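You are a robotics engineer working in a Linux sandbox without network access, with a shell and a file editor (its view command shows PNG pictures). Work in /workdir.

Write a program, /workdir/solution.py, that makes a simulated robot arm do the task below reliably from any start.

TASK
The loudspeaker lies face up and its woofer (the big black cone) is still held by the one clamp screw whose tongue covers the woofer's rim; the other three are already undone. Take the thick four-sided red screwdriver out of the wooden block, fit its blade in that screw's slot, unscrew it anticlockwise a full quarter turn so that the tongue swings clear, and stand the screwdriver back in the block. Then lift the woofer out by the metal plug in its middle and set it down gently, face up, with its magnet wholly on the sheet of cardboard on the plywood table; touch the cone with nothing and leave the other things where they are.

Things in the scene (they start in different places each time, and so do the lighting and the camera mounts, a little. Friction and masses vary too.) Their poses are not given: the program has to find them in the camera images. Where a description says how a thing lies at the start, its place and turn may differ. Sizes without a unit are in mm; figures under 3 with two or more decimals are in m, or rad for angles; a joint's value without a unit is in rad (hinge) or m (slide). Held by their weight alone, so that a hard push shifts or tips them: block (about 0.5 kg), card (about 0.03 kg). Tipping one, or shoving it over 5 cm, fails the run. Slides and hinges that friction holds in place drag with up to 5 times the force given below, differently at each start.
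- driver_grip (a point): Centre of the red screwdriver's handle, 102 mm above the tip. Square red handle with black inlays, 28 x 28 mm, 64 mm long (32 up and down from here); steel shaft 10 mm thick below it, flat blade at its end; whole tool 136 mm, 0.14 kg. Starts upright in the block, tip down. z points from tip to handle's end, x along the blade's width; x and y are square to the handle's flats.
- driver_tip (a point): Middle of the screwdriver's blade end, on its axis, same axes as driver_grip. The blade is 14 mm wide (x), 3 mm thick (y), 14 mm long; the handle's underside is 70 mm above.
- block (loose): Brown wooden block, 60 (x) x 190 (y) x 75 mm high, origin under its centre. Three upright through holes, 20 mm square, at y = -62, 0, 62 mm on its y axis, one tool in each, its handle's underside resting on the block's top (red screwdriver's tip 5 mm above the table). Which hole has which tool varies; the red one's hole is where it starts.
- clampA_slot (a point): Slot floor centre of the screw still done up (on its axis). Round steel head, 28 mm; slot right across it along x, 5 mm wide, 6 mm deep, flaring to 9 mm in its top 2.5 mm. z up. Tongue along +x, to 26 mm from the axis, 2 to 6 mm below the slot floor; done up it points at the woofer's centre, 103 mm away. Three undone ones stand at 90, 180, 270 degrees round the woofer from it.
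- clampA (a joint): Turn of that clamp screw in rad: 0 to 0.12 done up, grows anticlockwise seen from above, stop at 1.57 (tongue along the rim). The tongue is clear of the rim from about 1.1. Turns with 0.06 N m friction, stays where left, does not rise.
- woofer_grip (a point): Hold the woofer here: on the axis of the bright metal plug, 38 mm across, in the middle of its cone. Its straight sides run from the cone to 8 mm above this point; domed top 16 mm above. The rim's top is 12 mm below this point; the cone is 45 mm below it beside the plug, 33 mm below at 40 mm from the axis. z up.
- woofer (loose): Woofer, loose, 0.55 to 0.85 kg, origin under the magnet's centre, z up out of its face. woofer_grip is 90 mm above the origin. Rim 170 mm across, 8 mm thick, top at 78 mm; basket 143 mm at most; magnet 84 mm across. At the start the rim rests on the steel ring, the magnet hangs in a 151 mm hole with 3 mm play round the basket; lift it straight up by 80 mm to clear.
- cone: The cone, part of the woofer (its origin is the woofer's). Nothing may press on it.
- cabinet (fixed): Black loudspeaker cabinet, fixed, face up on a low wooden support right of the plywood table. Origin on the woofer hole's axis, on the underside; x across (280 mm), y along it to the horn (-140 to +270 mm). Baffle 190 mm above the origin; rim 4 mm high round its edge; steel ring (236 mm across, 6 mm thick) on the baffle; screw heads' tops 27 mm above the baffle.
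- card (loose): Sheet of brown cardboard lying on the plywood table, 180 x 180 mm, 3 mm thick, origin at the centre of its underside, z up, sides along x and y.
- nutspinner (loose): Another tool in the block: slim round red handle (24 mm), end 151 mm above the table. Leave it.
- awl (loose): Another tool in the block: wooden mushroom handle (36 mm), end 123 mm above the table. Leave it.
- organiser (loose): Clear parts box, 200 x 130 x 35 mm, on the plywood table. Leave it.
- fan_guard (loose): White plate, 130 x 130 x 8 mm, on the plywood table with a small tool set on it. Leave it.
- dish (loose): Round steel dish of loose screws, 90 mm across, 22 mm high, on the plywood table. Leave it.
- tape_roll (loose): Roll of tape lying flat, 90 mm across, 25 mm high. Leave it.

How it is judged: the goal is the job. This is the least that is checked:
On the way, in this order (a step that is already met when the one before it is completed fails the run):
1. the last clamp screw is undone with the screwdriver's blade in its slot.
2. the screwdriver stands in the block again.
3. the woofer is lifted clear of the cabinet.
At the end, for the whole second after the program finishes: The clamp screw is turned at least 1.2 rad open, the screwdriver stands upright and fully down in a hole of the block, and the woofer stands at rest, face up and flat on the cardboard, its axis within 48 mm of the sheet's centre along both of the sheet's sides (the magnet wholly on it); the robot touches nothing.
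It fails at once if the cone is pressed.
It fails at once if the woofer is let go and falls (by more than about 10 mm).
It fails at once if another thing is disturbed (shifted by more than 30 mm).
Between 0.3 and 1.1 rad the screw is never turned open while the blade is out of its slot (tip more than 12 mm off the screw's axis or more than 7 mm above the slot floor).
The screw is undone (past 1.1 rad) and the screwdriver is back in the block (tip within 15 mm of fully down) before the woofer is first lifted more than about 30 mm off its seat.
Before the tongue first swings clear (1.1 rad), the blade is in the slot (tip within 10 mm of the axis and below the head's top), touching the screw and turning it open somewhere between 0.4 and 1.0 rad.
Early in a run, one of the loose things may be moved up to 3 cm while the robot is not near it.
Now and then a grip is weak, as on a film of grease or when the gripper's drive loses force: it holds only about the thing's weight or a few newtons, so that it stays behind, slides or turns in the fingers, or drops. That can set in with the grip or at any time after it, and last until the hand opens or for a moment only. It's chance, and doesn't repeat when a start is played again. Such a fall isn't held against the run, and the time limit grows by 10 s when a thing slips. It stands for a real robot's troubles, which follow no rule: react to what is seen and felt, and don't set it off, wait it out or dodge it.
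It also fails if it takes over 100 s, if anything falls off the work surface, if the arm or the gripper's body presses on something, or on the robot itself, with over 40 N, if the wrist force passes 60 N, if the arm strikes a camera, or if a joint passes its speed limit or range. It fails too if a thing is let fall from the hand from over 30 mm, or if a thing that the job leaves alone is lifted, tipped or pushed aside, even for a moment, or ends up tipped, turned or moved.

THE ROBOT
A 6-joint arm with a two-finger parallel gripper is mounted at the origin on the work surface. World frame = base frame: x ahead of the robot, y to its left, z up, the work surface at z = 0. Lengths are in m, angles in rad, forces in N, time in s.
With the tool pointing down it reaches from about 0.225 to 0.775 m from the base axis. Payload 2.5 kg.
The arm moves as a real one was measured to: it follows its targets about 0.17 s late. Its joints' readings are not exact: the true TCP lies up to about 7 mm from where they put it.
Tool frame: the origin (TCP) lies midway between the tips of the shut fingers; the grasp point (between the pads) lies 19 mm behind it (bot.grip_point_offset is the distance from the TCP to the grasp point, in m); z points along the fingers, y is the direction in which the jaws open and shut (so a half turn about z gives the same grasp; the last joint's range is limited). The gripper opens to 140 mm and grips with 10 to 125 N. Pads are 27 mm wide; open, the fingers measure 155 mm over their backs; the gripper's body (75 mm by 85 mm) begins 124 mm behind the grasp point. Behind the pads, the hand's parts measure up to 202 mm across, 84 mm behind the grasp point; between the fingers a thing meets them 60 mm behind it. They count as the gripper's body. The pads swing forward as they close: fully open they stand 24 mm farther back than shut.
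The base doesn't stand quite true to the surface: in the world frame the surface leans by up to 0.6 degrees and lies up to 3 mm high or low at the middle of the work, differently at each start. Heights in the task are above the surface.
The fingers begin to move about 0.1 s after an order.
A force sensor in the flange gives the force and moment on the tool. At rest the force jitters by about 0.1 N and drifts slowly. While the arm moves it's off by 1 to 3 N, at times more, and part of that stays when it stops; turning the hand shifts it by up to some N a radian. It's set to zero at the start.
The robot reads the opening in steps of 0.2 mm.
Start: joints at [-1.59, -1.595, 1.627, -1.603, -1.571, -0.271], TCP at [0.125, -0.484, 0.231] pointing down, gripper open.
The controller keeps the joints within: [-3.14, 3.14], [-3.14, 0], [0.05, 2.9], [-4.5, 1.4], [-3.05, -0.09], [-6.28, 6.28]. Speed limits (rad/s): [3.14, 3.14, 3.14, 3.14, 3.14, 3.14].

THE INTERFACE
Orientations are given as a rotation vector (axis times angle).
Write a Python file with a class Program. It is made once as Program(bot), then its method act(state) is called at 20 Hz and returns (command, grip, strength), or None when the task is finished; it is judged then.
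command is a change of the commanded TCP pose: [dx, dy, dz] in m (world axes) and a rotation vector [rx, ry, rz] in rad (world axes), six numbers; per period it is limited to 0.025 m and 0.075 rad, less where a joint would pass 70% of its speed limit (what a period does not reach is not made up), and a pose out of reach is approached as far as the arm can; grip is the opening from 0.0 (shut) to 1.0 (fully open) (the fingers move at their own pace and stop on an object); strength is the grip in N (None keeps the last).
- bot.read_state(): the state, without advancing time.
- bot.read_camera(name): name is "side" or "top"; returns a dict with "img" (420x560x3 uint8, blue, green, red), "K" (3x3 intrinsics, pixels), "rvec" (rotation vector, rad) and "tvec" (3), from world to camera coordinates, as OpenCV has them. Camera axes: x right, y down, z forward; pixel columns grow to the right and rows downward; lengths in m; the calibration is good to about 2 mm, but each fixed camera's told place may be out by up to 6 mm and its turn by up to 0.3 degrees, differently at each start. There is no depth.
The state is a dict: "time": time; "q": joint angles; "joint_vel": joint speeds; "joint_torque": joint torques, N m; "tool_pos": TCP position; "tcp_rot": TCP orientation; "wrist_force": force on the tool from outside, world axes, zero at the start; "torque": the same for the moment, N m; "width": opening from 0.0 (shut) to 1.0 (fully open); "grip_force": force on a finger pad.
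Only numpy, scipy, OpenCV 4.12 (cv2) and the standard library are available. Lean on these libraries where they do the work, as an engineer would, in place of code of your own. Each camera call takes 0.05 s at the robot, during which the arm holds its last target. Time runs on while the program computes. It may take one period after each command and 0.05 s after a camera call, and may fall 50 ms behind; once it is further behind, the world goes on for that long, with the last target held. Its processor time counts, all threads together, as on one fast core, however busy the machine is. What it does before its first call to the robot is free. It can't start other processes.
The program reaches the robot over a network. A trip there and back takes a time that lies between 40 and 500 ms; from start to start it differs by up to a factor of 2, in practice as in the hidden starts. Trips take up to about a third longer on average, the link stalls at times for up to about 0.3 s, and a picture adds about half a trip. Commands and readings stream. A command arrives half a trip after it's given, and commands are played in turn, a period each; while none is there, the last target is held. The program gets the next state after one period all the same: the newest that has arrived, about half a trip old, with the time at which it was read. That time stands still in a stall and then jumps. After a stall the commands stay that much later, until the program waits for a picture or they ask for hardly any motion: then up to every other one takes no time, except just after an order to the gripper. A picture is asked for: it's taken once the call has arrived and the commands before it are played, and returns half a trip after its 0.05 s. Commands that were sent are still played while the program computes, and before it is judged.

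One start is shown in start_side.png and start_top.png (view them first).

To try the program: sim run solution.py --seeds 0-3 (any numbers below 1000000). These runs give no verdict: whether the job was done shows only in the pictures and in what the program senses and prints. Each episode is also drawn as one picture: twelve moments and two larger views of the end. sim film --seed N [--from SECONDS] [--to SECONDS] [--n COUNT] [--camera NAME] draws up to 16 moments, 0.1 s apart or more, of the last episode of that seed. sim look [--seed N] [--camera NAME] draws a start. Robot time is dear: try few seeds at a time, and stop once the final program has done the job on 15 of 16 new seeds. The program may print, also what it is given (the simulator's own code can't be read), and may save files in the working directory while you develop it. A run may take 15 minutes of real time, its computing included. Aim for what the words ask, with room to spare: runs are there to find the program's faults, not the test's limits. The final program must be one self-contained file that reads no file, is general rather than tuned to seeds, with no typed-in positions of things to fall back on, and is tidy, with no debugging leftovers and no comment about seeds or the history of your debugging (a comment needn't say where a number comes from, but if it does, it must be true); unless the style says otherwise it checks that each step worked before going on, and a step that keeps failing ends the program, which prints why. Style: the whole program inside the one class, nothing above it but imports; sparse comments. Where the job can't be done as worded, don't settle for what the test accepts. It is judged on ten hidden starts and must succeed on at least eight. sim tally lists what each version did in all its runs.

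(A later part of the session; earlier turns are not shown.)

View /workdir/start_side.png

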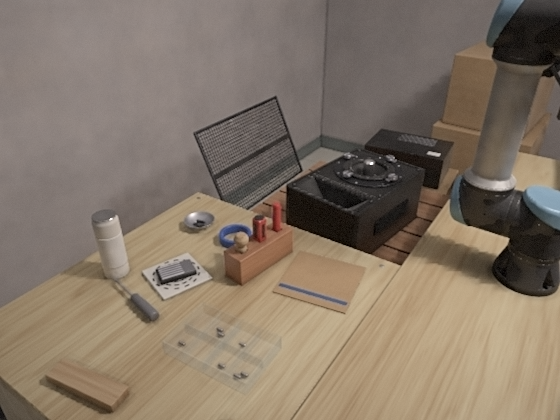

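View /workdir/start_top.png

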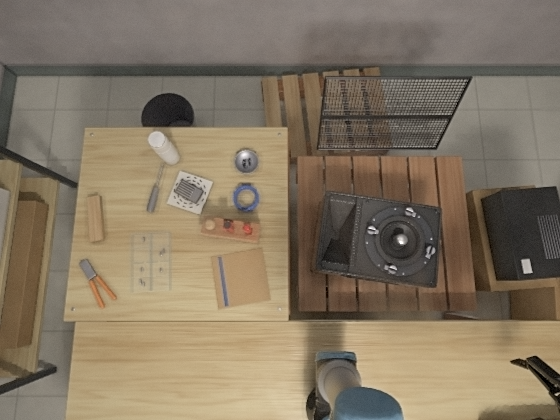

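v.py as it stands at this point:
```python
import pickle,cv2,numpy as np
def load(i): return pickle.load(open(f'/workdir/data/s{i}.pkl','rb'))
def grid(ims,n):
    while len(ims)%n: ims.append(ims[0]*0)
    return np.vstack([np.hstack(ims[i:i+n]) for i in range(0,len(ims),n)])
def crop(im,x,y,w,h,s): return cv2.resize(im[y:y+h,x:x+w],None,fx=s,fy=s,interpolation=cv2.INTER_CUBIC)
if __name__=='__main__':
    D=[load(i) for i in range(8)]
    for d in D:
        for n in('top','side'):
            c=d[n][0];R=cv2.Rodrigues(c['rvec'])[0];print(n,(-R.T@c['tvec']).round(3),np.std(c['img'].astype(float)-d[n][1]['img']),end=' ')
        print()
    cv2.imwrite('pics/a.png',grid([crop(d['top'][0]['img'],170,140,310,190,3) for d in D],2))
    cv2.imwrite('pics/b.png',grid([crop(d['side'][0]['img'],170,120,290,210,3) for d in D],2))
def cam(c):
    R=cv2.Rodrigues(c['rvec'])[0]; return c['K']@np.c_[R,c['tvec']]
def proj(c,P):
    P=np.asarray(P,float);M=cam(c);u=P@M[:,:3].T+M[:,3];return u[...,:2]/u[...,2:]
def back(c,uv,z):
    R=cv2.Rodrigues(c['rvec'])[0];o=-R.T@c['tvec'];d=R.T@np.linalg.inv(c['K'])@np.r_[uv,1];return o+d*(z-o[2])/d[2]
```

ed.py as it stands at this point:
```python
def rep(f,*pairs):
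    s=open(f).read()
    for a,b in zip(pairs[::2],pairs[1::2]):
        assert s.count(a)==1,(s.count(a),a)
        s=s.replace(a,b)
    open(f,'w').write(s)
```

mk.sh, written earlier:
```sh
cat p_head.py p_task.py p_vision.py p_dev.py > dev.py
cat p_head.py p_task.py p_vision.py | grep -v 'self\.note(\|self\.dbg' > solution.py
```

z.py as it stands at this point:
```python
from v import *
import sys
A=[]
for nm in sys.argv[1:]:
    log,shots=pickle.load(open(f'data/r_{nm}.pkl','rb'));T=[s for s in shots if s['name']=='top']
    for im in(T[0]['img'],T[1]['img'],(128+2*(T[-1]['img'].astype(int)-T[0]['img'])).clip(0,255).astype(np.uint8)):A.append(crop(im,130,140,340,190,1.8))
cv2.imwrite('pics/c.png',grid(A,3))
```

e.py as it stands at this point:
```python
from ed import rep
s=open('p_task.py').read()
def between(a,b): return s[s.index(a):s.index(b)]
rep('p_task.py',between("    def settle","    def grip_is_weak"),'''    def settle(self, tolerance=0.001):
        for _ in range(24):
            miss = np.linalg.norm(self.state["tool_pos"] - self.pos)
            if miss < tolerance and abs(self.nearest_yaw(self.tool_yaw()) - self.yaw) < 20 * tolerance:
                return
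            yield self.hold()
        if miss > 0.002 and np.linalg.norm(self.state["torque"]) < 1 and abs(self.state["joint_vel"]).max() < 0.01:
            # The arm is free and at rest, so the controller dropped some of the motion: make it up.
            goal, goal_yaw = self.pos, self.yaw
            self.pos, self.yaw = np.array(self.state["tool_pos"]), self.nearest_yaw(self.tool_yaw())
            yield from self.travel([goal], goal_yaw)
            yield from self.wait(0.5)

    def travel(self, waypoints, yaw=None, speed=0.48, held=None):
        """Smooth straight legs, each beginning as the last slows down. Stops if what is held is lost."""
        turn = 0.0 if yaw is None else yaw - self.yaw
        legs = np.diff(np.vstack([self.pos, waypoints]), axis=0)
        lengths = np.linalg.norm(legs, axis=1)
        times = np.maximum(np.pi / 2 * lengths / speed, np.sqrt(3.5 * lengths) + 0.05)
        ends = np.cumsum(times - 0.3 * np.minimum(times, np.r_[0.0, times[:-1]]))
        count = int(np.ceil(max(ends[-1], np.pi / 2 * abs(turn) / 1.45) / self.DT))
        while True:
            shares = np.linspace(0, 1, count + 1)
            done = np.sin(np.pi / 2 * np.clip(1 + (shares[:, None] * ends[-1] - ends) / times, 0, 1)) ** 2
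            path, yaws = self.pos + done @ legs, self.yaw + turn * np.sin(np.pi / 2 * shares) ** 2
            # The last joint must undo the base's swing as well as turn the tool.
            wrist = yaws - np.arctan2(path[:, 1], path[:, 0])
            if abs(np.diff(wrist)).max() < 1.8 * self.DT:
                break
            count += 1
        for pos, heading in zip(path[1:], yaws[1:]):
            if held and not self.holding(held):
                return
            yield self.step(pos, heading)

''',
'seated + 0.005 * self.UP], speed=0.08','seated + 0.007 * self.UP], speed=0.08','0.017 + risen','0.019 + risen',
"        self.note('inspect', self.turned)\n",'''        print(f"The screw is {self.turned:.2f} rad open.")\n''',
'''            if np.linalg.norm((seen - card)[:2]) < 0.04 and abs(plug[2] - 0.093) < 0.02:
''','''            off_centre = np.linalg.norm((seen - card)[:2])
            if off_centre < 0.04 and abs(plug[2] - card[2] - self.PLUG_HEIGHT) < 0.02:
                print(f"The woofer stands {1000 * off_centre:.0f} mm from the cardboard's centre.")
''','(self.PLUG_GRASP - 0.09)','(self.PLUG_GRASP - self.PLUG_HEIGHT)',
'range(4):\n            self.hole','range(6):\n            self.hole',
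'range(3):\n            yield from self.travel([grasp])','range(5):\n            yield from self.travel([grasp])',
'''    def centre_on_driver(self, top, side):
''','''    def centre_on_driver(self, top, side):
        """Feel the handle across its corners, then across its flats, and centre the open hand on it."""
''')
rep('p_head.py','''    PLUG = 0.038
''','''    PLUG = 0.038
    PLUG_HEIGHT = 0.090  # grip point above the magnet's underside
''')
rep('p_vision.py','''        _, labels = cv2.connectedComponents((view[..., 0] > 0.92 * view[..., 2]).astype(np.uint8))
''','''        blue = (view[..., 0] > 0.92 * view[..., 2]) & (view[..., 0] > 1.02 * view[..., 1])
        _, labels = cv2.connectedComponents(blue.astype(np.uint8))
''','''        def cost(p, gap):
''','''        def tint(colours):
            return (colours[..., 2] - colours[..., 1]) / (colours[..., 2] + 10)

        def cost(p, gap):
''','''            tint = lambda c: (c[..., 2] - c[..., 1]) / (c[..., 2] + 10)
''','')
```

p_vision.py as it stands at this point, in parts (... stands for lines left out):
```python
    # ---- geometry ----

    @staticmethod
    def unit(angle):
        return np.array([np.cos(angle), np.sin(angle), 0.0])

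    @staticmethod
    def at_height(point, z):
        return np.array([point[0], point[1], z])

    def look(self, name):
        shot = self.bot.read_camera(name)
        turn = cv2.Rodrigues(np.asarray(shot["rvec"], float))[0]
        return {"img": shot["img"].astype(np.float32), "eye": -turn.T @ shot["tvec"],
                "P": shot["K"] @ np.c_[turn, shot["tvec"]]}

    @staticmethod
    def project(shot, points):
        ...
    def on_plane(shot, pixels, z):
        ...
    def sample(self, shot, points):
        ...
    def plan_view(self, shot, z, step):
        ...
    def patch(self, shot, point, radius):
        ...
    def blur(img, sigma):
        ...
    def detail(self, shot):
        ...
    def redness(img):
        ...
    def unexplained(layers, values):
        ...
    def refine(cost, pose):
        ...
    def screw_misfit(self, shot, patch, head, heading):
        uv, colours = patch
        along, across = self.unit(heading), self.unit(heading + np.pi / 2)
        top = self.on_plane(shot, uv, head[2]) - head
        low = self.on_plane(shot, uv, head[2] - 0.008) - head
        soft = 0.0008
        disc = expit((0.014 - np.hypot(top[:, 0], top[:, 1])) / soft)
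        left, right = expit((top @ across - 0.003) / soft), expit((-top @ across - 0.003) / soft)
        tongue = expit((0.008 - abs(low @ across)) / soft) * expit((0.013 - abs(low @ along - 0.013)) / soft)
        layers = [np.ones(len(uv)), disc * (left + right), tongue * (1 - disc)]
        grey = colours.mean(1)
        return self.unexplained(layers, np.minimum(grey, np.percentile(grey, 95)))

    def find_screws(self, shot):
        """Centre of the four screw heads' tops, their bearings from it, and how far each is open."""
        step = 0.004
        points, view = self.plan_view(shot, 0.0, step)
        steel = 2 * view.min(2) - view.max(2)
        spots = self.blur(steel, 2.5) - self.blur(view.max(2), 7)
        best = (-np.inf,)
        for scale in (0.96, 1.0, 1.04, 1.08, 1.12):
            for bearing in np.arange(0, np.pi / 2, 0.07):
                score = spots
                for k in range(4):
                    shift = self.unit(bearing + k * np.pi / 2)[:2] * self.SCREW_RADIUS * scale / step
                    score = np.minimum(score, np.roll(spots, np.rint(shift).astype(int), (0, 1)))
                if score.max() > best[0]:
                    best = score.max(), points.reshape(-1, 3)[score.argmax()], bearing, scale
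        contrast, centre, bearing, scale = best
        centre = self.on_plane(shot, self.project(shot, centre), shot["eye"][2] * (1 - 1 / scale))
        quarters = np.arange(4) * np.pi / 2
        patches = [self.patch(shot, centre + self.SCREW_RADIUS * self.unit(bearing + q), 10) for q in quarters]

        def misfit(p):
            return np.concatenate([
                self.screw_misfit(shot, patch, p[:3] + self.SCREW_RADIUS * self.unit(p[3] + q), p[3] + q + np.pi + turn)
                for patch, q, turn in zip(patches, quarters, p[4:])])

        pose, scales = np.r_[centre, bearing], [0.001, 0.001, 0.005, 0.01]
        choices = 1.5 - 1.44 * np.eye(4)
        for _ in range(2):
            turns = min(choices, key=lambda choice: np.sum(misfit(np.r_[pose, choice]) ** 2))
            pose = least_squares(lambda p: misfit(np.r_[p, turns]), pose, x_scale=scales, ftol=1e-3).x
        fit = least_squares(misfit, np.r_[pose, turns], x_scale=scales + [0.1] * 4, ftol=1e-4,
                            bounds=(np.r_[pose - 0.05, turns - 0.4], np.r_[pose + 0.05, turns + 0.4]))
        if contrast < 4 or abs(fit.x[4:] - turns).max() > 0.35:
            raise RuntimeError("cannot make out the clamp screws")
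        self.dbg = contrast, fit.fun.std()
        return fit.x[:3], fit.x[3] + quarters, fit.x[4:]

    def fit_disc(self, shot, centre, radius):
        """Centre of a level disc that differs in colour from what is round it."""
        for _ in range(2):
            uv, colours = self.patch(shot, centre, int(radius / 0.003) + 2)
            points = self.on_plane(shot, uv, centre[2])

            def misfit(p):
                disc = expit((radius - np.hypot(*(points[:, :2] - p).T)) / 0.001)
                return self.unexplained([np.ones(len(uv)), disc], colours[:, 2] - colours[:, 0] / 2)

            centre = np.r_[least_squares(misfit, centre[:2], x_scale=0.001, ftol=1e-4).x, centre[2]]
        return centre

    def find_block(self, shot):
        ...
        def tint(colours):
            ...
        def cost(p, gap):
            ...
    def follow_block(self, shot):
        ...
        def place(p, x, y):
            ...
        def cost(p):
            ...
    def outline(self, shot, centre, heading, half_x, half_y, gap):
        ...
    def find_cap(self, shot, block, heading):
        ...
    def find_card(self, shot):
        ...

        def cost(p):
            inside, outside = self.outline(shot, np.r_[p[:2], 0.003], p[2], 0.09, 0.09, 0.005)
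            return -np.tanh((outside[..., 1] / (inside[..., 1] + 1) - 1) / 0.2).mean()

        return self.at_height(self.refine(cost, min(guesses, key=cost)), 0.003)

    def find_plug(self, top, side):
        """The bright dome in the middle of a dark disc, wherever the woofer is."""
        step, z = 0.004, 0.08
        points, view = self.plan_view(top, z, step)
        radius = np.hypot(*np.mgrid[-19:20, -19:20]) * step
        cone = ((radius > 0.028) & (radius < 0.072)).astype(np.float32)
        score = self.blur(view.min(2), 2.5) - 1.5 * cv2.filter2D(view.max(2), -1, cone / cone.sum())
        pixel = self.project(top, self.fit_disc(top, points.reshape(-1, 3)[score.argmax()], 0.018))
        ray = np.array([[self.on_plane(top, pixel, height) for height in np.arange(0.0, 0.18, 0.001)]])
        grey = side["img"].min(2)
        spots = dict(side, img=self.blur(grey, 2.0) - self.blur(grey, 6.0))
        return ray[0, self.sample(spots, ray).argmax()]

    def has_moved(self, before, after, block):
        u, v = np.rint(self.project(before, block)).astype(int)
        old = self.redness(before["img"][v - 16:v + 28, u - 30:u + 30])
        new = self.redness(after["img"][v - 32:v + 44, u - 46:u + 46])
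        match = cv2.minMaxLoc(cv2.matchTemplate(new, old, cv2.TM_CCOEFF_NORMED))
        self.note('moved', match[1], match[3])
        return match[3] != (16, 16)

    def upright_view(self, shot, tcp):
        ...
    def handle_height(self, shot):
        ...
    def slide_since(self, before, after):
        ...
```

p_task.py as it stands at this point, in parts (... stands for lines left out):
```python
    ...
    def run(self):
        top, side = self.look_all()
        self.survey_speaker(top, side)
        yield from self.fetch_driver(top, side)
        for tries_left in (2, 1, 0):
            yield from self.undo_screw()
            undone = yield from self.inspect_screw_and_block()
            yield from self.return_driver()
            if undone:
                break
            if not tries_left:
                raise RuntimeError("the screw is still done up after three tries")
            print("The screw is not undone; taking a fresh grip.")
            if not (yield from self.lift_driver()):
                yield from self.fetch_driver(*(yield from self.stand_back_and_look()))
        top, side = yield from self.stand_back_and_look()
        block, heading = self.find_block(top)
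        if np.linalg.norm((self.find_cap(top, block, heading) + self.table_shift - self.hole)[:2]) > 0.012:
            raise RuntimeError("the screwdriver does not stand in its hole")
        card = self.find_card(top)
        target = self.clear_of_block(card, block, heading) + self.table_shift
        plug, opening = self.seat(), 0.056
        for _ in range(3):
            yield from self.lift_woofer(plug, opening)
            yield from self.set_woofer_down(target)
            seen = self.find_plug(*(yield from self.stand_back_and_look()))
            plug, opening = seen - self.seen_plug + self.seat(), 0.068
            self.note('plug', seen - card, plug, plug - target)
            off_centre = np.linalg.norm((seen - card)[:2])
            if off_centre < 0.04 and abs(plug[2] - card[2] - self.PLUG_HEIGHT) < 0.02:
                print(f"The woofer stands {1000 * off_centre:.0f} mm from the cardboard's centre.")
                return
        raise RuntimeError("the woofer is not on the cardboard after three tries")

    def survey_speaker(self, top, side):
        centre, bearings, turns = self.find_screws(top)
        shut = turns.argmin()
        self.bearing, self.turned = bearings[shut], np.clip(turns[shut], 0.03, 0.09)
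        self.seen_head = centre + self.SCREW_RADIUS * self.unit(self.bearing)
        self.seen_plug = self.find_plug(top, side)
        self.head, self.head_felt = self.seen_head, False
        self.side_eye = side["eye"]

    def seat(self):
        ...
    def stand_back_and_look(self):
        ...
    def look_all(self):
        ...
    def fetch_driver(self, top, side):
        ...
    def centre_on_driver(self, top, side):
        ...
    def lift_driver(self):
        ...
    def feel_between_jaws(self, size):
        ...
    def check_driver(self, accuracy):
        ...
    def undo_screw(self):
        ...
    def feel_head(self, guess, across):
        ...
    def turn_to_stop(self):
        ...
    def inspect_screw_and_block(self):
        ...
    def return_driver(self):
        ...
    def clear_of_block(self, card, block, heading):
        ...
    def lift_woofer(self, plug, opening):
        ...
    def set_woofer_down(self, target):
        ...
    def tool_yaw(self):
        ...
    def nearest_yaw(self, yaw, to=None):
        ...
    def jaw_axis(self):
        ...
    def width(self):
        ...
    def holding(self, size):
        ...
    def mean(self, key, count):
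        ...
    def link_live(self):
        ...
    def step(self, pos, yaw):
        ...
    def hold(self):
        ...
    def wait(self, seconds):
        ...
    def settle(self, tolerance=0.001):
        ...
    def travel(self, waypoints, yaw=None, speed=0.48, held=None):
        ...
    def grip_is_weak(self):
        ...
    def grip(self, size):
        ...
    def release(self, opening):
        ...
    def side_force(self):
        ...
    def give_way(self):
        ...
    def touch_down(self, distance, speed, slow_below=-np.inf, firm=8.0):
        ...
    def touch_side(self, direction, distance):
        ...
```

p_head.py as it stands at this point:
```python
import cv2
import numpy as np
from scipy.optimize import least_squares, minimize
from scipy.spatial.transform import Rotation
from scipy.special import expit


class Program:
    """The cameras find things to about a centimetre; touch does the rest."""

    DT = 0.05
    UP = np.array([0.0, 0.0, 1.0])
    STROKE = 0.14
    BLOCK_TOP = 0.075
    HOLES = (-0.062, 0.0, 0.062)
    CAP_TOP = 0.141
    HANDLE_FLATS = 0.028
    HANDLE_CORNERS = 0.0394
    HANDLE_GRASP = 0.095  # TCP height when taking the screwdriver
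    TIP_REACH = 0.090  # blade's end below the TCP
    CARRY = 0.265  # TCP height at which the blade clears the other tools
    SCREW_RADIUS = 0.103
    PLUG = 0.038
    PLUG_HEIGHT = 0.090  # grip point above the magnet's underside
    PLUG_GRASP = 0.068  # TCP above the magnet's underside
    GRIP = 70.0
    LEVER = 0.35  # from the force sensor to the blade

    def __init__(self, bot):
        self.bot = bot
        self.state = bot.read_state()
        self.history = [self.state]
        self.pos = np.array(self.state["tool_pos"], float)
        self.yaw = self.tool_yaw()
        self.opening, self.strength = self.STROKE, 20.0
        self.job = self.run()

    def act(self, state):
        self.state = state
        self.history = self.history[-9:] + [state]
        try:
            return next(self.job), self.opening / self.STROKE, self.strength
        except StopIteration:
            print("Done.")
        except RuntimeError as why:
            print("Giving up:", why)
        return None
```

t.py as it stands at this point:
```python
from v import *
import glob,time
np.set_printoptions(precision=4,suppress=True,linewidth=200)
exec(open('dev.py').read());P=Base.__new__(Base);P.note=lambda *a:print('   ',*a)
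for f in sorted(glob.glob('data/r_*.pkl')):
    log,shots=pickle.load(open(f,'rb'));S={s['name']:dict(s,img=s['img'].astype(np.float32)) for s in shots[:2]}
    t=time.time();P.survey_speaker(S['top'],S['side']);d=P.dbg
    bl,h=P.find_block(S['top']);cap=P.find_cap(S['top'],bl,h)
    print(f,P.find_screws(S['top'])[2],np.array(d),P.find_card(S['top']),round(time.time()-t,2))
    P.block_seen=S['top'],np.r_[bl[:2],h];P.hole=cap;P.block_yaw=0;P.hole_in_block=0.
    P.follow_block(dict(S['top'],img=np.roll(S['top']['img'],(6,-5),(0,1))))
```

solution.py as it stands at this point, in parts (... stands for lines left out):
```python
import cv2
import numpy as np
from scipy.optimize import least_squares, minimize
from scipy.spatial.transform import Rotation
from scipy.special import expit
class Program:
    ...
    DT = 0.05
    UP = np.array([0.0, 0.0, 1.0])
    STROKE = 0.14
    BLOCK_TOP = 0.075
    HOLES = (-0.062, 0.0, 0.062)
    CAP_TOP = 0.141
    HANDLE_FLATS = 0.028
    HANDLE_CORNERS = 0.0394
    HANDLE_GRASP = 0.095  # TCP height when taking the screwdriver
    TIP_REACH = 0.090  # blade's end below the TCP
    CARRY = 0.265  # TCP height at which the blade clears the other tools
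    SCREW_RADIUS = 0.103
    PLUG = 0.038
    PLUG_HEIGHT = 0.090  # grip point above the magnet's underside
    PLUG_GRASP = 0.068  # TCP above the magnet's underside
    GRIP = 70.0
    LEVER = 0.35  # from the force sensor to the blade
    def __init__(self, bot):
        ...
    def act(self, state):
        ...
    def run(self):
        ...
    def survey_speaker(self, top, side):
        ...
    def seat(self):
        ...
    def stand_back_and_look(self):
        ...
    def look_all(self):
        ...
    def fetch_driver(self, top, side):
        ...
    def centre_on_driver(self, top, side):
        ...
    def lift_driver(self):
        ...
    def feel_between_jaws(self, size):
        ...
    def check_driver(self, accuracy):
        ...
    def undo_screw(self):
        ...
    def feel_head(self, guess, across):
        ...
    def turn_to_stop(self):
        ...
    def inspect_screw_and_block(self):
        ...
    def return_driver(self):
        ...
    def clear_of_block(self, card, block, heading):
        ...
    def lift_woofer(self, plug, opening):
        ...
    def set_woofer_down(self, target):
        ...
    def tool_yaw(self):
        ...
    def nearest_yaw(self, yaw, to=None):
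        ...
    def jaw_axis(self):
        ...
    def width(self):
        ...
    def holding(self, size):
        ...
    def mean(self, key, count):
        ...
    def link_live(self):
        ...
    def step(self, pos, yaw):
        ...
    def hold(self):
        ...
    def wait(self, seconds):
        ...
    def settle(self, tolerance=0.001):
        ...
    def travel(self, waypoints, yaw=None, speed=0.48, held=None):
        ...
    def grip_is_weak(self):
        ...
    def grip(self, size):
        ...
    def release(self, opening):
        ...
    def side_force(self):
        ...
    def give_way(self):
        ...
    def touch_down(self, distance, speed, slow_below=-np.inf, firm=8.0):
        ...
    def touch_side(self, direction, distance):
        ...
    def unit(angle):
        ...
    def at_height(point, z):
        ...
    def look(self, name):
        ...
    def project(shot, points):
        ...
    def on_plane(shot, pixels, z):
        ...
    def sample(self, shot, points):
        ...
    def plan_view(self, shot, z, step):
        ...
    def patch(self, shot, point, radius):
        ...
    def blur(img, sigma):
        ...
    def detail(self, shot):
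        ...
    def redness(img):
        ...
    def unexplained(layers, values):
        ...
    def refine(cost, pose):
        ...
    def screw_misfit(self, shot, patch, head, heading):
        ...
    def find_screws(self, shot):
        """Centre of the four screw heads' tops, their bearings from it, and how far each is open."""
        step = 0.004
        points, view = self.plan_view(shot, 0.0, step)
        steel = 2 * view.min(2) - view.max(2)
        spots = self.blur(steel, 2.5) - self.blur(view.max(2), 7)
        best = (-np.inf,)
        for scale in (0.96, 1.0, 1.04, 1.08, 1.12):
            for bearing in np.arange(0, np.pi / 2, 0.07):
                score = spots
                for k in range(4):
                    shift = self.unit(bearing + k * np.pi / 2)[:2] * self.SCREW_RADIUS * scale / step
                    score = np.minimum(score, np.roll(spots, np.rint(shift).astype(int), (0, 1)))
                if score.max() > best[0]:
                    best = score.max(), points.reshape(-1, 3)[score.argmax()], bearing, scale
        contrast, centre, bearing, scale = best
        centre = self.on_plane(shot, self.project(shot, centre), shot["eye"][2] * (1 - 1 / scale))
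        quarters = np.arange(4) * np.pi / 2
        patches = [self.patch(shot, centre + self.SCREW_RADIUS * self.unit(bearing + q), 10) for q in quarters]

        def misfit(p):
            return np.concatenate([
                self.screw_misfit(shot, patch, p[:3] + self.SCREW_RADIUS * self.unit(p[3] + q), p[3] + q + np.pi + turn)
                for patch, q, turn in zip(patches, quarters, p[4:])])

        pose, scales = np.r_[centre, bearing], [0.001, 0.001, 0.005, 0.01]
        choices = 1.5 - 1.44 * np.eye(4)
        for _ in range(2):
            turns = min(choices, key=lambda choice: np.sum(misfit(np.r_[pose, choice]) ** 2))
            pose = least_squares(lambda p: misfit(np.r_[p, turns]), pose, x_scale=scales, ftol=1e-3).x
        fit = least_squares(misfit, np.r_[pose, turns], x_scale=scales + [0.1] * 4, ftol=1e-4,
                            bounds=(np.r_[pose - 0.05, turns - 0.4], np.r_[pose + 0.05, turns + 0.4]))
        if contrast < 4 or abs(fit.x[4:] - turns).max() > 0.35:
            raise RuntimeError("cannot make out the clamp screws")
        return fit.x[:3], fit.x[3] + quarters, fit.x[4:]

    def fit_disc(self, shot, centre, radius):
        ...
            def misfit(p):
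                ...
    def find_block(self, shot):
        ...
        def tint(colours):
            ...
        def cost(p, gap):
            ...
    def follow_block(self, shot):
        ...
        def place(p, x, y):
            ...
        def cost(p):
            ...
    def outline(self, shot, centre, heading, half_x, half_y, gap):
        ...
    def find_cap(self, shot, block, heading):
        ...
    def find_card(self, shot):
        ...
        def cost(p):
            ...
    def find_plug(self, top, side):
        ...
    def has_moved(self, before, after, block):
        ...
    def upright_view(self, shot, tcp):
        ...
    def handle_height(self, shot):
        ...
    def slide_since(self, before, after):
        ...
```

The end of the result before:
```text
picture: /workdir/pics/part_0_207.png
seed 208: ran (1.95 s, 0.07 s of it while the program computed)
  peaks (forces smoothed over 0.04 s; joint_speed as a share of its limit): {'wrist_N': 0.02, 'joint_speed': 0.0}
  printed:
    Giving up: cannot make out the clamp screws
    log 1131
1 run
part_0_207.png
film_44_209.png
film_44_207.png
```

```bash
cd /workdir; cat > z.py <<'E'
from v import *
exec(open('dev.py').read().replace('if contrast < 4 or','if 0 and'));P=Base.__new__(Base)
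log,shots=pickle.load(open('data/r_1131.pkl','rb'));s=dict(shots[1],img=shots[1]['img'].astype(np.float32))
r=P.find_screws(s);print(r,P.dbg)
im=shots[1]['img'].copy();cv2.circle(im,P.project(s,r[0]).astype(int),3,(0,255,0));cv2.imwrite('pics/c.png',crop(im,150,130,330,200,4))
E
python3 z.py
```

View /workdir/pics/c.png

View /workdir/pics/part_0_207.png

```text
(array([ 0.55052674, -0.23617286, -0.02548427]), array([1.23642309, 2.80721942, 4.37801575, 5.94881207]), array([0.46      , 1.39541691, 1.89999876, 1.56418126])) (np.float32(10.585075), np.float64(29.4510105542463))
```

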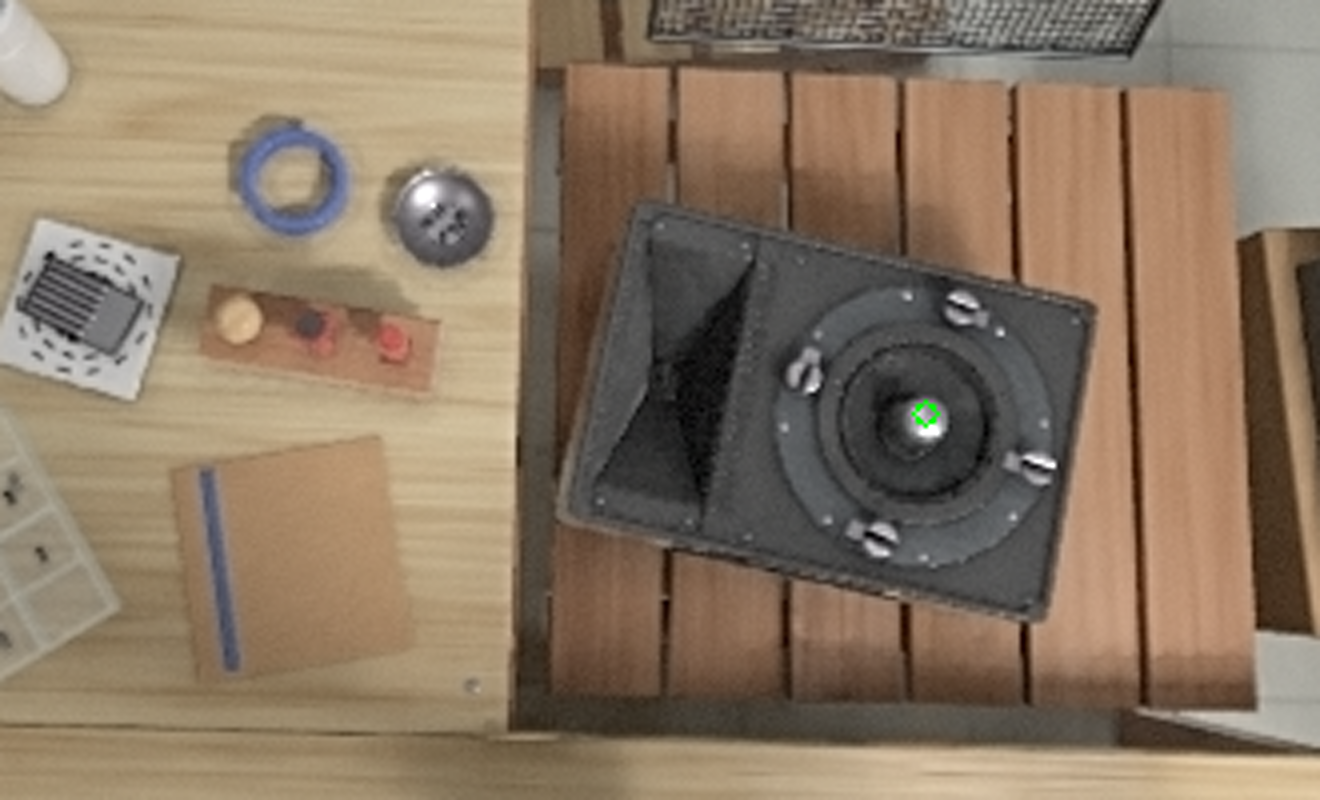

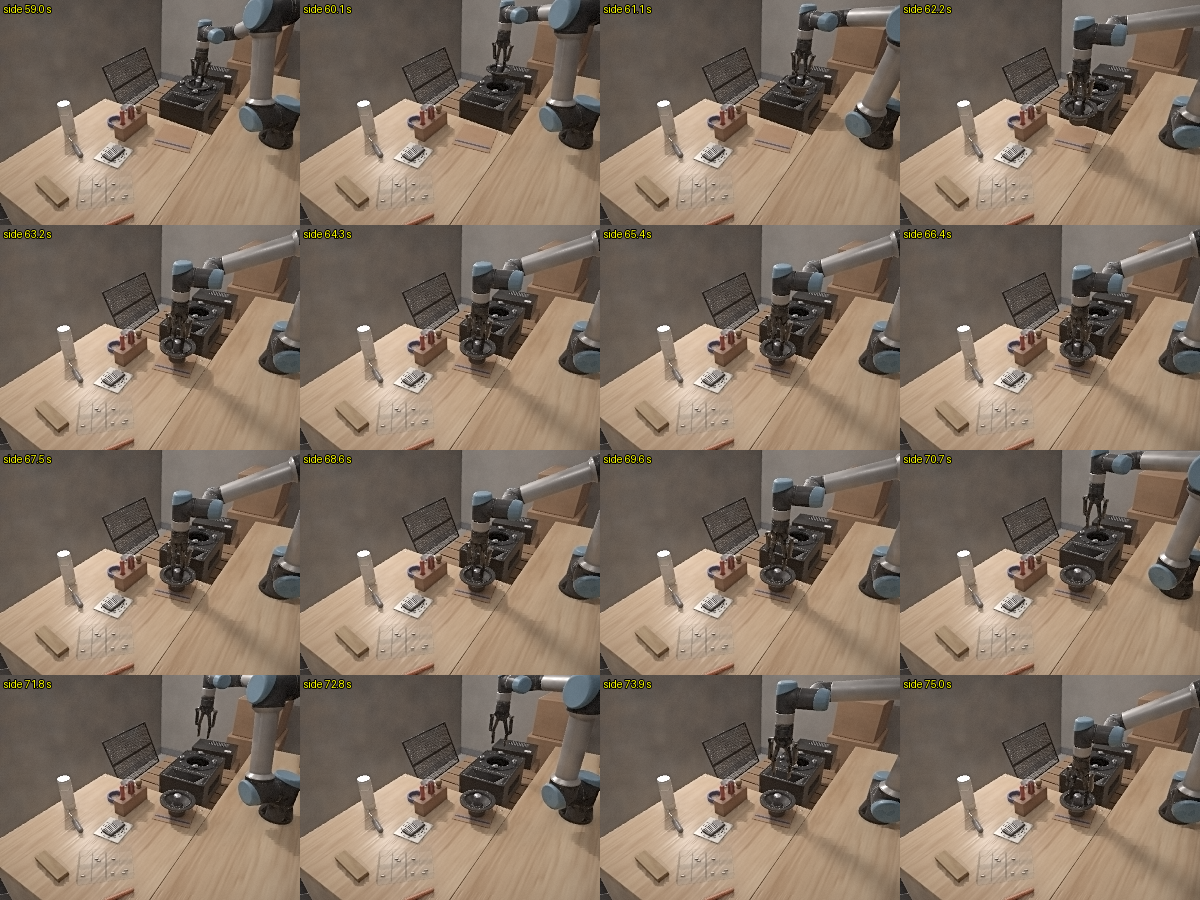

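```bash
cd /workdir; cat > e.py <<'E'
from ed import rep
s=open('p_vision.py').read()
def between(a,b): return s[s.index(a):s.index(b)]
rep('p_vision.py',between("    def find_screws","    def fit_disc"),'''    def find_screws(self, shot):
        """Centre of the four screw heads' tops, their bearings from it, and how far each is open."""
        step = 0.004
        points, view = self.plan_view(shot, 0.0, step)
        steel = cv2.morphologyEx(2 * view.min(2) - view.max(2), cv2.MORPH_CLOSE, np.ones((3, 3)))
        spots = self.blur(np.minimum(cv2.morphologyEx(steel, cv2.MORPH_TOPHAT, np.ones((11, 11))), 70), 2)
        spots -= 0.3 * self.blur(view.max(2), 7)
        fits = []
        for scale in (0.99, 1.02, 1.05, 1.08, 1.11):
            best = (-np.inf,)
            for bearing in np.arange(0, np.pi / 2, 0.04):
                shifts = [self.unit(bearing + q)[:2] * self.SCREW_RADIUS * scale / step for q in self.QUARTERS]
                heads = [np.roll(spots, np.rint(shift).astype(int), (0, 1)) for shift in shifts] + [spots]
                score = sum(heads) + 3 * np.min(heads, axis=0)
                if score.max() > best[0]:
                    best = score.max(), points.reshape(-1, 3)[score.argmax()], bearing
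            centre = self.on_plane(shot, self.project(shot, best[1]), shot["eye"][2] * (1 - 1 / scale))
            fits.append(self.fit_screws(shot, np.r_[centre, best[2]]))
        error, p = min(fits, key=lambda fit: fit[0])
        self.dbg = [fit[0] for fit in fits]
        if error > 0.75:
            raise RuntimeError("cannot make out the clamp screws")
        return p[:3], p[3] + self.QUARTERS, p[4:]

    def fit_screws(self, shot, pose):
        """Fit one shut and three open screws: the share of their pixels' variance left over, and the fit."""
        patches = [self.patch(shot, pose[:3] + self.SCREW_RADIUS * self.unit(pose[3] + q), 9) for q in self.QUARTERS]

        def misfit(p):
            return np.concatenate([
                self.screw_misfit(shot, patch, p[:3] + self.SCREW_RADIUS * self.unit(bearing), bearing + np.pi + turn)
                for patch, bearing, turn in zip(patches, p[3] + self.QUARTERS, p[4:])])

        scales, choices = [0.001, 0.001, 0.005, 0.01], 1.5 - 1.44 * np.eye(4)
        for _ in range(2):
            turns = min(choices, key=lambda choice: np.sum(misfit(np.r_[pose, choice]) ** 2))
            pose = least_squares(lambda p: misfit(np.r_[p, turns]), pose, x_scale=scales, ftol=1e-3, max_nfev=8).x
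        fit = least_squares(misfit, np.r_[pose, turns], x_scale=scales + [0.1] * 4, ftol=1e-4, max_nfev=8,
                            bounds=(np.r_[pose - 0.05, turns - 0.3], np.r_[pose + 0.05, turns + 0.3]))
        variance = np.mean([self.glareless(colours).var() for _, colours in patches])
        return fit.fun.var() / variance, fit.x

''',
'''        grey = colours.mean(1)
        return self.unexplained(layers, np.minimum(grey, np.percentile(grey, 95)))
''','''        return self.unexplained(layers, self.glareless(colours))
''','''    @staticmethod
    def unexplained''','''    @staticmethod
    def glareless(colours):
        grey = colours.mean(1)
        return np.minimum(grey, np.sort(grey)[-len(grey) // 10])

    @staticmethod
    def unexplained''',
between("    def find_plug","    def has_moved"),'''    def find_plug(self, shot):
        """The woofer's grip point, if the woofer is in its seat or stands face up on the table."""
        step = 0.004
        points, view = self.plan_view(shot, self.PLUG_HEIGHT + 0.012, step)
        radius = np.hypot(*np.mgrid[-19:20, -19:20]) * step
        cone = ((radius > 0.028) & (radius < 0.072)).astype(np.float32)
        score = self.blur(view.min(2), 2.5) - 1.5 * cv2.filter2D(view.max(2), -1, cone / cone.sum())
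        dome = self.fit_disc(shot, points.reshape(-1, 3)[score.argmax()], 0.018)
        seat = self.seen_head - self.SCREW_RADIUS * self.unit(self.bearing) + 0.008 * self.UP
        self.dbg = np.linalg.norm(self.on_plane(shot, self.project(shot, dome), seat[2]) - seat)
        if np.linalg.norm(self.on_plane(shot, self.project(shot, dome), seat[2]) - seat) < 0.008:
            return self.seat()
        rim = self.fit_disc(shot, self.at_height(dome, 0.08), 0.085)
        ring = np.array([[self.unit(angle) for angle in np.arange(0, 2 * np.pi, 0.1)]])
        inside, outside = (self.sample(shot, rim + size * ring)[..., 2] for size in (0.077, 0.094))
        self.dbg = np.linalg.norm((rim - dome)[:2]), np.mean(outside > 1.3 * inside)
        if np.linalg.norm((rim - dome)[:2]) > 0.008 or np.mean(outside > 1.3 * inside) < 0.7:
            raise RuntimeError("the woofer is neither in its seat nor face up on the table")
        return self.at_height(dome + self.table_shift, self.PLUG_HEIGHT + 0.002)

''')
s=open('p_task.py').read()
rep('p_task.py',between("            seen = self.find_plug",'                print(f"The woofer stands'),'''            top, _ = yield from self.stand_back_and_look()
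            plug, opening = self.find_plug(top), 0.068
            off_centre = np.linalg.norm((plug - self.table_shift - card)[:2])
            if off_centre < 0.04:
''','        self.seen_plug = self.find_plug(top, side)\n','')
rep('p_head.py','    PLUG = 0.038\n','    QUARTERS = np.arange(4) * np.pi / 2\n    PLUG = 0.038\n')
E
python3 e.py && sh mk.sh; cat > t.py <<'E'
from v import *
import glob,time
np.set_printoptions(precision=3,suppress=True,linewidth=200)
exec(open('dev.py').read());P=Base.__new__(Base);P.note=lambda *a:0
for f in sorted(glob.glob('data/r_*.pkl')):
    log,shots=pickle.load(open(f,'rb'));S=[dict(s,img=s['img'].astype(np.float32)) for s in shots if s['name']=='top']
    t=time.process_time();c,b,o=P.find_screws(S[0]);t=time.process_time()-t;print(f[7:],c,o,np.array(P.dbg),round(t,2),end=' | ')
    P.survey_speaker(S[0],S[0])
    for s in S[-2:]:
        try:P.find_plug(s);print('ok',np.array(P.dbg),end=' ')
        except RuntimeError:print('FAIL',np.array(P.dbg),end=' ')
    print()
E
python3 t.py
```

```text
1131.pkl [ 0.535 -0.204  0.063] [1.541 1.503 0.06  1.596] [0.3   0.3   0.309 0.355 0.376] 0.37 | ok 0.0015849313388375938 
1550.pkl [ 0.532 -0.258  0.07 ] [0.049 1.561 1.583 1.582] [0.217 0.209 0.213 0.218 0.241] 0.5 | ok 0.0006108077543424404 
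Traceback (most recent call last):
  File "/workdir/t.py", line 10, in <module>
    try:P.find_plug(s);print('ok',np.array(P.dbg),end=' ')
        ~~~~~~~~~~~^^^
  File "<string>", line 741, in find_plug
AttributeError: 'Program' object has no attribute 'table_shift'
```

```bash
cd /workdir; sed -i 's/P.note=lambda \*a:0/P.note=lambda *a:0;P.table_shift=np.zeros(3)/; s/np.array(P.dbg),end/np.atleast_1d(P.dbg),end/' t.py; python3 t.py
```

```text
1131.pkl [ 0.535 -0.204  0.063] [1.541 1.503 0.06  1.596] [0.3   0.3   0.309 0.355 0.376] 0.48 | ok [0.002] 
1550.pkl [ 0.532 -0.258  0.07 ] [0.049 1.561 1.583 1.582] [0.217 0.209 0.213 0.218 0.241] 0.51 | ok [0.001] ok [0.002 0.73 ] 
3145.pkl [ 0.498 -0.25   0.067] [1.508 1.49  0.085 1.567] [0.17  0.159 0.147 0.142 0.138] 0.44 | ok [0.002] ok [0.003 1.   ] 
37562.pkl [ 0.525 -0.212  0.064] [1.5   0.059 1.507 1.521] [0.206 0.189 0.182 0.184 0.183] 0.31 | ok [0.001] ok [0.003 0.73 ] 
39295.pkl [ 0.532 -0.248  0.066] [ 1.522  1.53  -0.002  1.503] [0.186 0.175 0.185 0.165 0.177] 0.31 | ok [0.001] ok [0.005 0.825] 
39380.pkl [ 0.517 -0.27   0.063] [1.465 1.472 0.046 1.494] [0.197 0.199 0.191 0.203 0.228] 0.29 | ok [0.001] ok [0.005 0.762] 
39475.pkl [ 0.53  -0.22   0.054] [1.486 1.443 0.011 1.498] [0.204 0.202 0.201 0.219 0.226] 0.29 | ok [0.002] ok [0.005 0.794] 
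39486.pkl [ 0.517 -0.196  0.061] [1.528 1.538 1.514 0.069] [0.235 0.218 0.206 0.197 0.197] 0.45 | ok [0.001] ok [0.003 0.952] 
39667.pkl [ 0.504 -0.278  0.068] [1.462 1.53  0.07  1.569] [0.211 0.213 0.194 0.199 0.192] 0.47 | ok [0.001] ok [0.005 0.825] 
40228.pkl [ 0.529 -0.272  0.066] [0.122 1.512 1.547 1.482] [0.205 0.206 0.208 0.192 0.197] 0.35 | ok [0.003] ok [0.004 0.889] 
40331.pkl [ 0.541 -0.268  0.069] [1.529 0.058 1.525 1.526] [0.232 0.233 0.216 0.213 0.208] 0.52 | ok [0.001] 
42083.pkl [ 0.513 -0.204  0.068] [1.515 1.477 1.497 0.019] [0.159 0.151 0.15  0.145 0.15 ] 0.53 | ok [0.001] ok [0.004 0.921] 
43050.pkl [ 0.521 -0.267  0.072] [1.488 1.485 1.573 0.09 ] [0.135 0.135 0.149 0.133 0.137] 0.31 | ok [0.001] FAIL [0.006 0.667] 
4568.pkl [ 0.541 -0.268  0.069] [1.523 0.055 1.523 1.528] [0.23  0.231 0.206 0.2   0.204] 0.27 | ok [0.001] ok [0.005 0.778] 
4984.pkl [ 0.537 -0.28   0.061] [1.531 0.055 1.534 1.536] [0.303 0.287 0.272 0.259 0.256] 0.29 | ok [0.001] ok [0.004 0.778] 
575.pkl [ 0.509 -0.202  0.067] [1.551 1.533 0.084 1.539] [0.298 0.293 0.303 0.279 0.277] 0.36 | ok [0.001] ok [0.002 1.   ]
```

```bash
cd /workdir; python3 - <<'E'
from ed import rep
rep('p_vision.py','(0.077, 0.094)','(0.068, 0.098)','> 0.008 or np.mean(outside > 1.3 * inside) < 0.7','> 0.012 or np.mean(outside > 1.3 * inside) < 0.65')
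E
sh mk.sh; python3 t.py | cut -d'|' -f2 | tr '\n' ';'; echo; sim run solution.py --seeds 207-208 | grep -v 'drawn\|printed';  sim run solution.py --seeds 300-303 | grep -v 'printed'
```

```text
 ok [0.002] ; ok [0.001] ok [0.002 0.841] ; ok [0.002] ok [0.003 1.   ] ; ok [0.001] ok [0.003 0.984] ; ok [0.001] ok [0.005 0.857] ; ok [0.001] ok [0.005 0.841] ; ok [0.002] ok [0.005 0.921] ; ok [0.001] ok [0.003 0.952] ; ok [0.001] ok [0.005 0.873] ; ok [0.003] ok [0.004 0.905] ; ok [0.001] ; ok [0.001] ok [0.004 0.952] ; ok [0.001] ok [0.006 0.683] ; ok [0.001] ok [0.005 0.841] ; ok [0.001] ok [0.004 0.81 ] ; ok [0.001] ok [0.002 1.   ] ;
seed 207: ran (96.97 s, 0.25 s of it while the program computed)
  peaks (forces smoothed over 0.04 s; joint_speed as a share of its limit): {'wrist_N': 14.28, 'joint_speed': 0.43}
    No firm touch on the screw's head.
    The screw is 0.06 rad open.
    The screwdriver has slid -3 mm in the fingers.
    The screw is not undone; taking a fresh grip.
    The screw is 1.59 rad open.
    The woofer stands 1 mm from the cardboard's centre.
    Done.
seed 208: ran (73.01 s, 0.28 s of it while the program computed)
  peaks (forces smoothed over 0.04 s; joint_speed as a share of its limit): {'wrist_N': 17.33, 'joint_speed': 0.46}
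    The screw is 1.59 rad open.
    The woofer stands 6 mm from the cardboard's centre.
    Done.
2 run
seed 300: ran (90.86 s, 0.28 s of it while the program computed)
  peaks (forces smoothed over 0.04 s; joint_speed as a share of its limit): {'wrist_N': 17.61, 'joint_speed': 0.43}
    No firm touch on the screw's head.
    The screw is 0.06 rad open.
    The screwdriver has slid 5 mm in the fingers.
    The screw is not undone; taking a fresh grip.
    The screw is 1.56 rad open.
    The woofer stands 5 mm from the cardboard's centre.
    Done.
seed 301: ran (74.23 s, 0.15 s of it while the program computed)
  peaks (forces smoothed over 0.04 s; joint_speed as a share of its limit): {'wrist_N': 23.92, 'joint_speed': 0.45}
    The screw is 1.59 rad open.
    The woofer stands 2 mm from the cardboard's centre.
    Done.
seed 302: ran (81.72 s, 0.25 s of it while the program computed)
  peaks (forces smoothed over 0.04 s; joint_speed as a share of its limit): {'wrist_N': 19.64, 'joint_speed': 0.43}
    The screwdriver is slipping; putting it back for a fresh grip.
    The screw is 1.56 rad open.
    The woofer stands 5 mm from the cardboard's centre.
    Done.
seed 303: ran (69.13 s, 0.29 s of it while the program computed)
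  peaks (forces smoothed over 0.04 s; joint_speed as a share of its limit): {'wrist_N': 14.57, 'joint_speed': 0.46}
    The screw is 1.53 rad open.
    The woofer stands 2 mm from the cardboard's centre.
    Done.
seed 300 drawn, picture: /workdir/pics/film_51_300.png
seed 301 drawn, picture: /workdir/pics/film_51_301.png
seed 302 drawn, picture: /workdir/pics/film_51_302.png
seed 303 drawn, picture: /workdir/pics/film_51_303.png
4 run
```

```bash
cd /workdir; sim run solution.py --seeds 304-309 | grep -v 'drawn\|printed'
```

```text
seed 304: ran (68.74 s, 0.36 s of it while the program computed)
  peaks (forces smoothed over 0.04 s; joint_speed as a share of its limit): {'wrist_N': 25.03, 'joint_speed': 0.57}
    The screw is 1.59 rad open.
    The woofer stands 5 mm from the cardboard's centre.
    Done.
seed 305: ran (70.94 s, 0.23 s of it while the program computed)
  peaks (forces smoothed over 0.04 s; joint_speed as a share of its limit): {'wrist_N': 15.78, 'joint_speed': 0.56}
    The screw is 1.59 rad open.
    The woofer stands 7 mm from the cardboard's centre.
    Done.
seed 306: ran (70.37 s, 0.24 s of it while the program computed)
  peaks (forces smoothed over 0.04 s; joint_speed as a share of its limit): {'wrist_N': 18.37, 'joint_speed': 0.44}
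    The screw is 1.59 rad open.
    The woofer stands 7 mm from the cardboard's centre.
    Done.
seed 307: ran (69.48 s, 0.39 s of it while the program computed)
  peaks (forces smoothed over 0.04 s; joint_speed as a share of its limit): {'wrist_N': 25.32, 'joint_speed': 0.57}
    The screw is 1.56 rad open.
    The woofer stands 3 mm from the cardboard's centre.
    Done.
seed 308: ran (70.76 s, 0.38 s of it while the program computed)
  peaks (forces smoothed over 0.04 s; joint_speed as a share of its limit): {'wrist_N': 15.49, 'joint_speed': 0.42}
    The grip on the screwdriver is weak; gripping again.
    The screw is 1.56 rad open.
    The woofer stands 4 mm from the cardboard's centre.
    Done.
seed 309: ran (69.63 s, 0.15 s of it while the program computed)
  peaks (forces smoothed over 0.04 s; joint_speed as a share of its limit): {'wrist_N': 13.21, 'joint_speed': 0.45}
    The screw is 1.59 rad open.
    The woofer stands 4 mm from the cardboard's centre.
    Done.
6 run
```

```bash
cd /workdir; sim run solution.py --seeds 310-315 | grep -v 'drawn\|printed'; cat > z.py <<'E'
from v import *
import glob
A=[]
for s in range(300,316):
    f=glob.glob(f'pics/film_*_{s}.png')
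    if not f: print('no film',s);continue
    im=cv2.imread(f[0])[760:1060,730:1110].copy();cv2.putText(im,str(s),(5,20),0,.7,(0,255,255),2);A.append(im)
cv2.imwrite('pics/c.png',grid(A,4))
E
python3 z.py
```

View /workdir/pics/c.png

```text
seed 310: ran (68.42 s, 0.16 s of it while the program computed)
  peaks (forces smoothed over 0.04 s; joint_speed as a share of its limit): {'wrist_N': 18.37, 'joint_speed': 0.43}
    The screw is 1.56 rad open.
    The woofer stands 7 mm from the cardboard's centre.
    Done.
seed 311: ran (71.83 s, 0.23 s of it while the program computed)
  peaks (forces smoothed over 0.04 s; joint_speed as a share of its limit): {'wrist_N': 12.76, 'joint_speed': 0.45}
    The screw is 1.56 rad open.
    The woofer did not come up; taking a fresh grip.
    The woofer stands 5 mm from the cardboard's centre.
    Done.
seed 312: ran (75.71 s, 0.26 s of it while the program computed)
  peaks (forces smoothed over 0.04 s; joint_speed as a share of its limit): {'wrist_N': 19.31, 'joint_speed': 0.43}
    The grip on the screwdriver is weak; gripping again.
    The grip on the screwdriver is weak; gripping again.
    The screw is 1.56 rad open.
    The woofer stands 4 mm from the cardboard's centre.
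    Done.
seed 313: ran (69.63 s, 0.21 s of it while the program computed)
  peaks (forces smoothed over 0.04 s; joint_speed as a share of its limit): {'wrist_N': 16.09, 'joint_speed': 0.45}
    The screw is 1.56 rad open.
    The woofer stands 5 mm from the cardboard's centre.
    Done.
seed 314: ran (71.01 s, 0.53 s of it while the program computed)
  peaks (forces smoothed over 0.04 s; joint_speed as a share of its limit): {'wrist_N': 14.66, 'joint_speed': 0.44}
    The screw is 1.59 rad open.
    The woofer stands 1 mm from the cardboard's centre.
    Done.
seed 315: ran (67.2 s, 0.33 s of it while the program computed)
  peaks (forces smoothed over 0.04 s; joint_speed as a share of its limit): {'wrist_N': 17.25, 'joint_speed': 0.45}
    The screw is 1.56 rad open.
    The woofer stands 5 mm from the cardboard's centre.
    Done.
6 run
```

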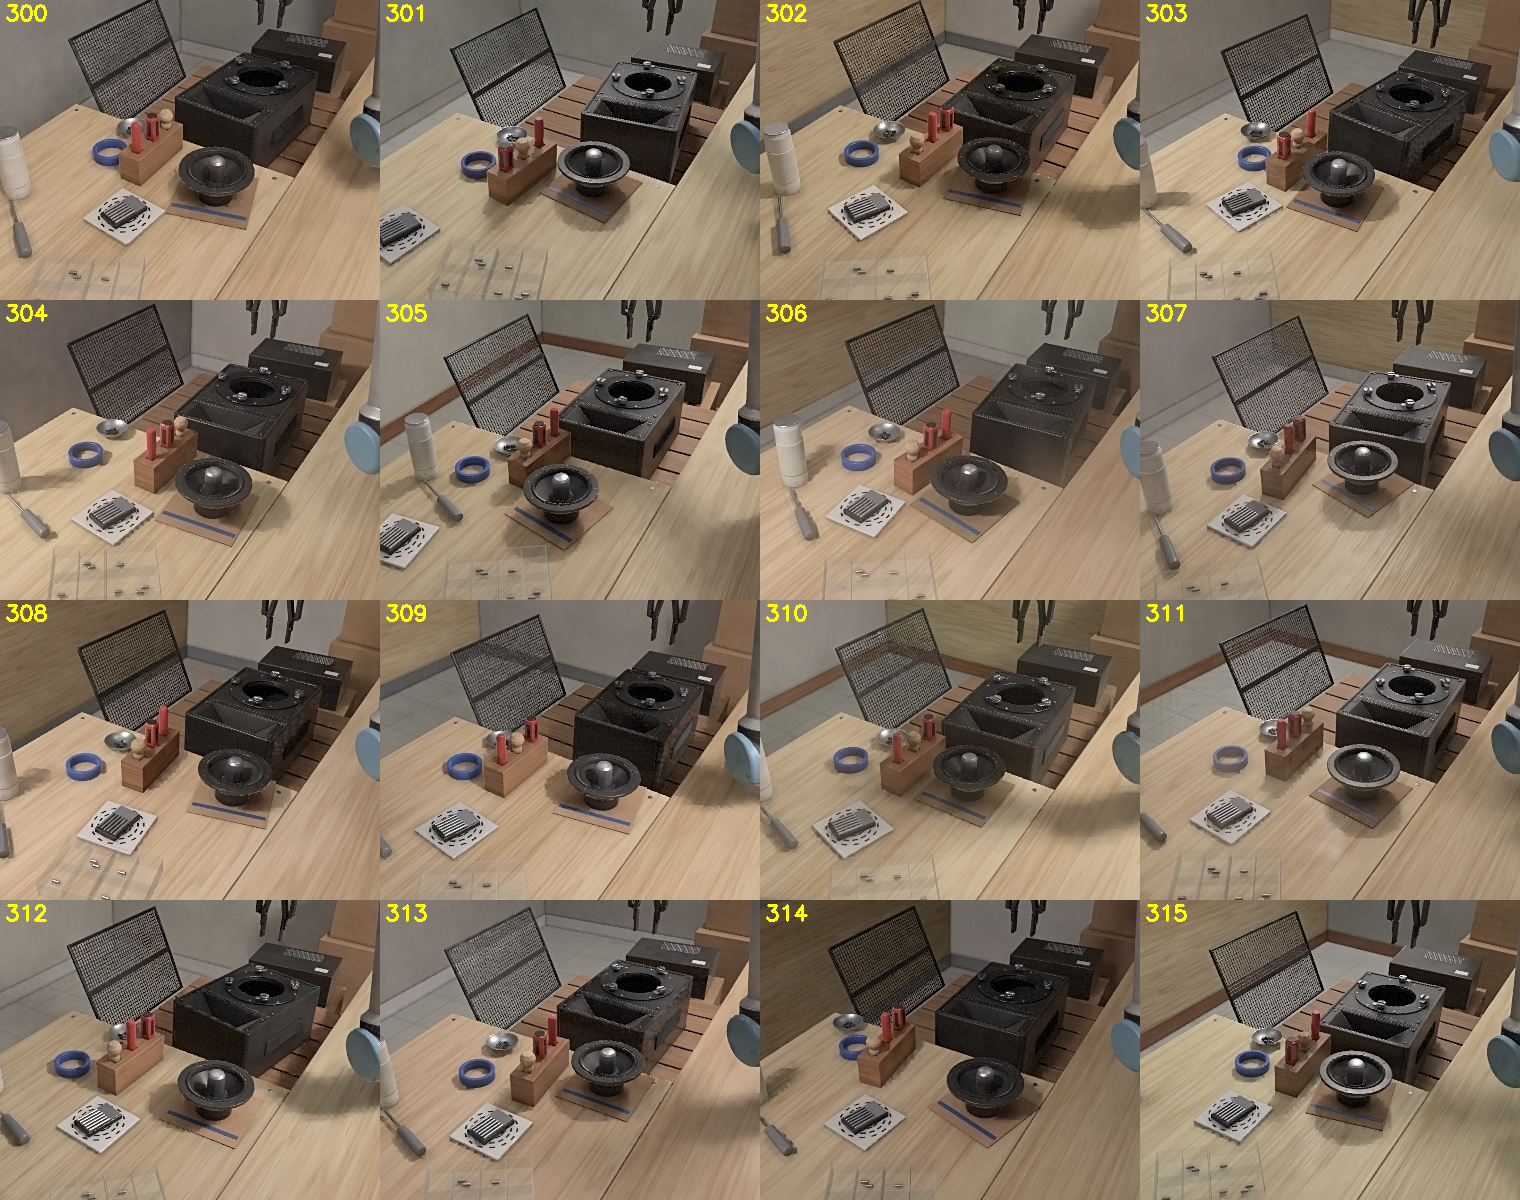

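```bash
cd /workdir; grep -n 'note\|dbg\|seed\|pickle\|open(' solution.py; python3 -m py_compile solution.py && wc -l solution.py; grep -n '^[^ ]' solution.py; sim tally
```

```text
757 solution.py
1:import cv2
2:import numpy as np
3:from scipy.optimize import least_squares, minimize
4:from scipy.spatial.transform import Rotation
5:from scipy.special import expit
8:class Program:
versions 1-1: 8 runs
version 2, exp.py: 2 runs, on seeds 1-2; peak wrist force 21 N, highest fall 0 mm, largest shift of a thing to be left alone 0 mm
version 3, dev.py: 2 runs, on seeds 0-1; peak wrist force 25 N, highest fall 0 mm, largest shift of a thing to be left alone 0 mm
version 4, dev.py: 4 runs, on seeds 0-3; peak wrist force 47 N, highest fall 0 mm, largest shift of a thing to be left alone 0 mm
version 5, dev.py: 4 runs, on seeds 4-7; peak wrist force 60 N, highest fall 0 mm, largest shift of a thing to be left alone 1 mm
version 6, dev.py: 4 runs, on seeds 4,7-9; peak wrist force 22 N, highest fall 0 mm, largest shift of a thing to be left alone 0 mm
version 7, dev.py: 4 runs, on seeds 9-12; peak wrist force 21 N, highest fall 0 mm, largest shift of a thing to be left alone 0 mm
version 8, inj1.py: 1 runs, on seeds 13; peak wrist force 22 N, highest fall 0 mm, largest shift of a thing to be left alone 0 mm
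version 9, inj2.py: 1 runs, on seeds 14; peak wrist force 16 N, highest fall 0 mm, largest shift of a thing to be left alone 0 mm
version 10, solution.py: 4 runs, on seeds 100-103; peak wrist force 24 N, highest fall 0 mm, largest shift of a thing to be left alone 0 mm
version 11, solution.py: 10 runs, on seeds 200-209; peak wrist force 62 N, highest fall 0 mm, largest shift of a thing to be left alone 0 mm
version 12, dev.py: 1 runs, on seeds 208; peak wrist force 0 N, highest fall 0 mm, largest shift of a thing to be left alone 0 mm
version 13, solution.py as it stands: 18 runs, on seeds 207-208,300-315; peak wrist force 25 N, highest fall 6 mm, largest shift of a thing to be left alone 0 mm
```

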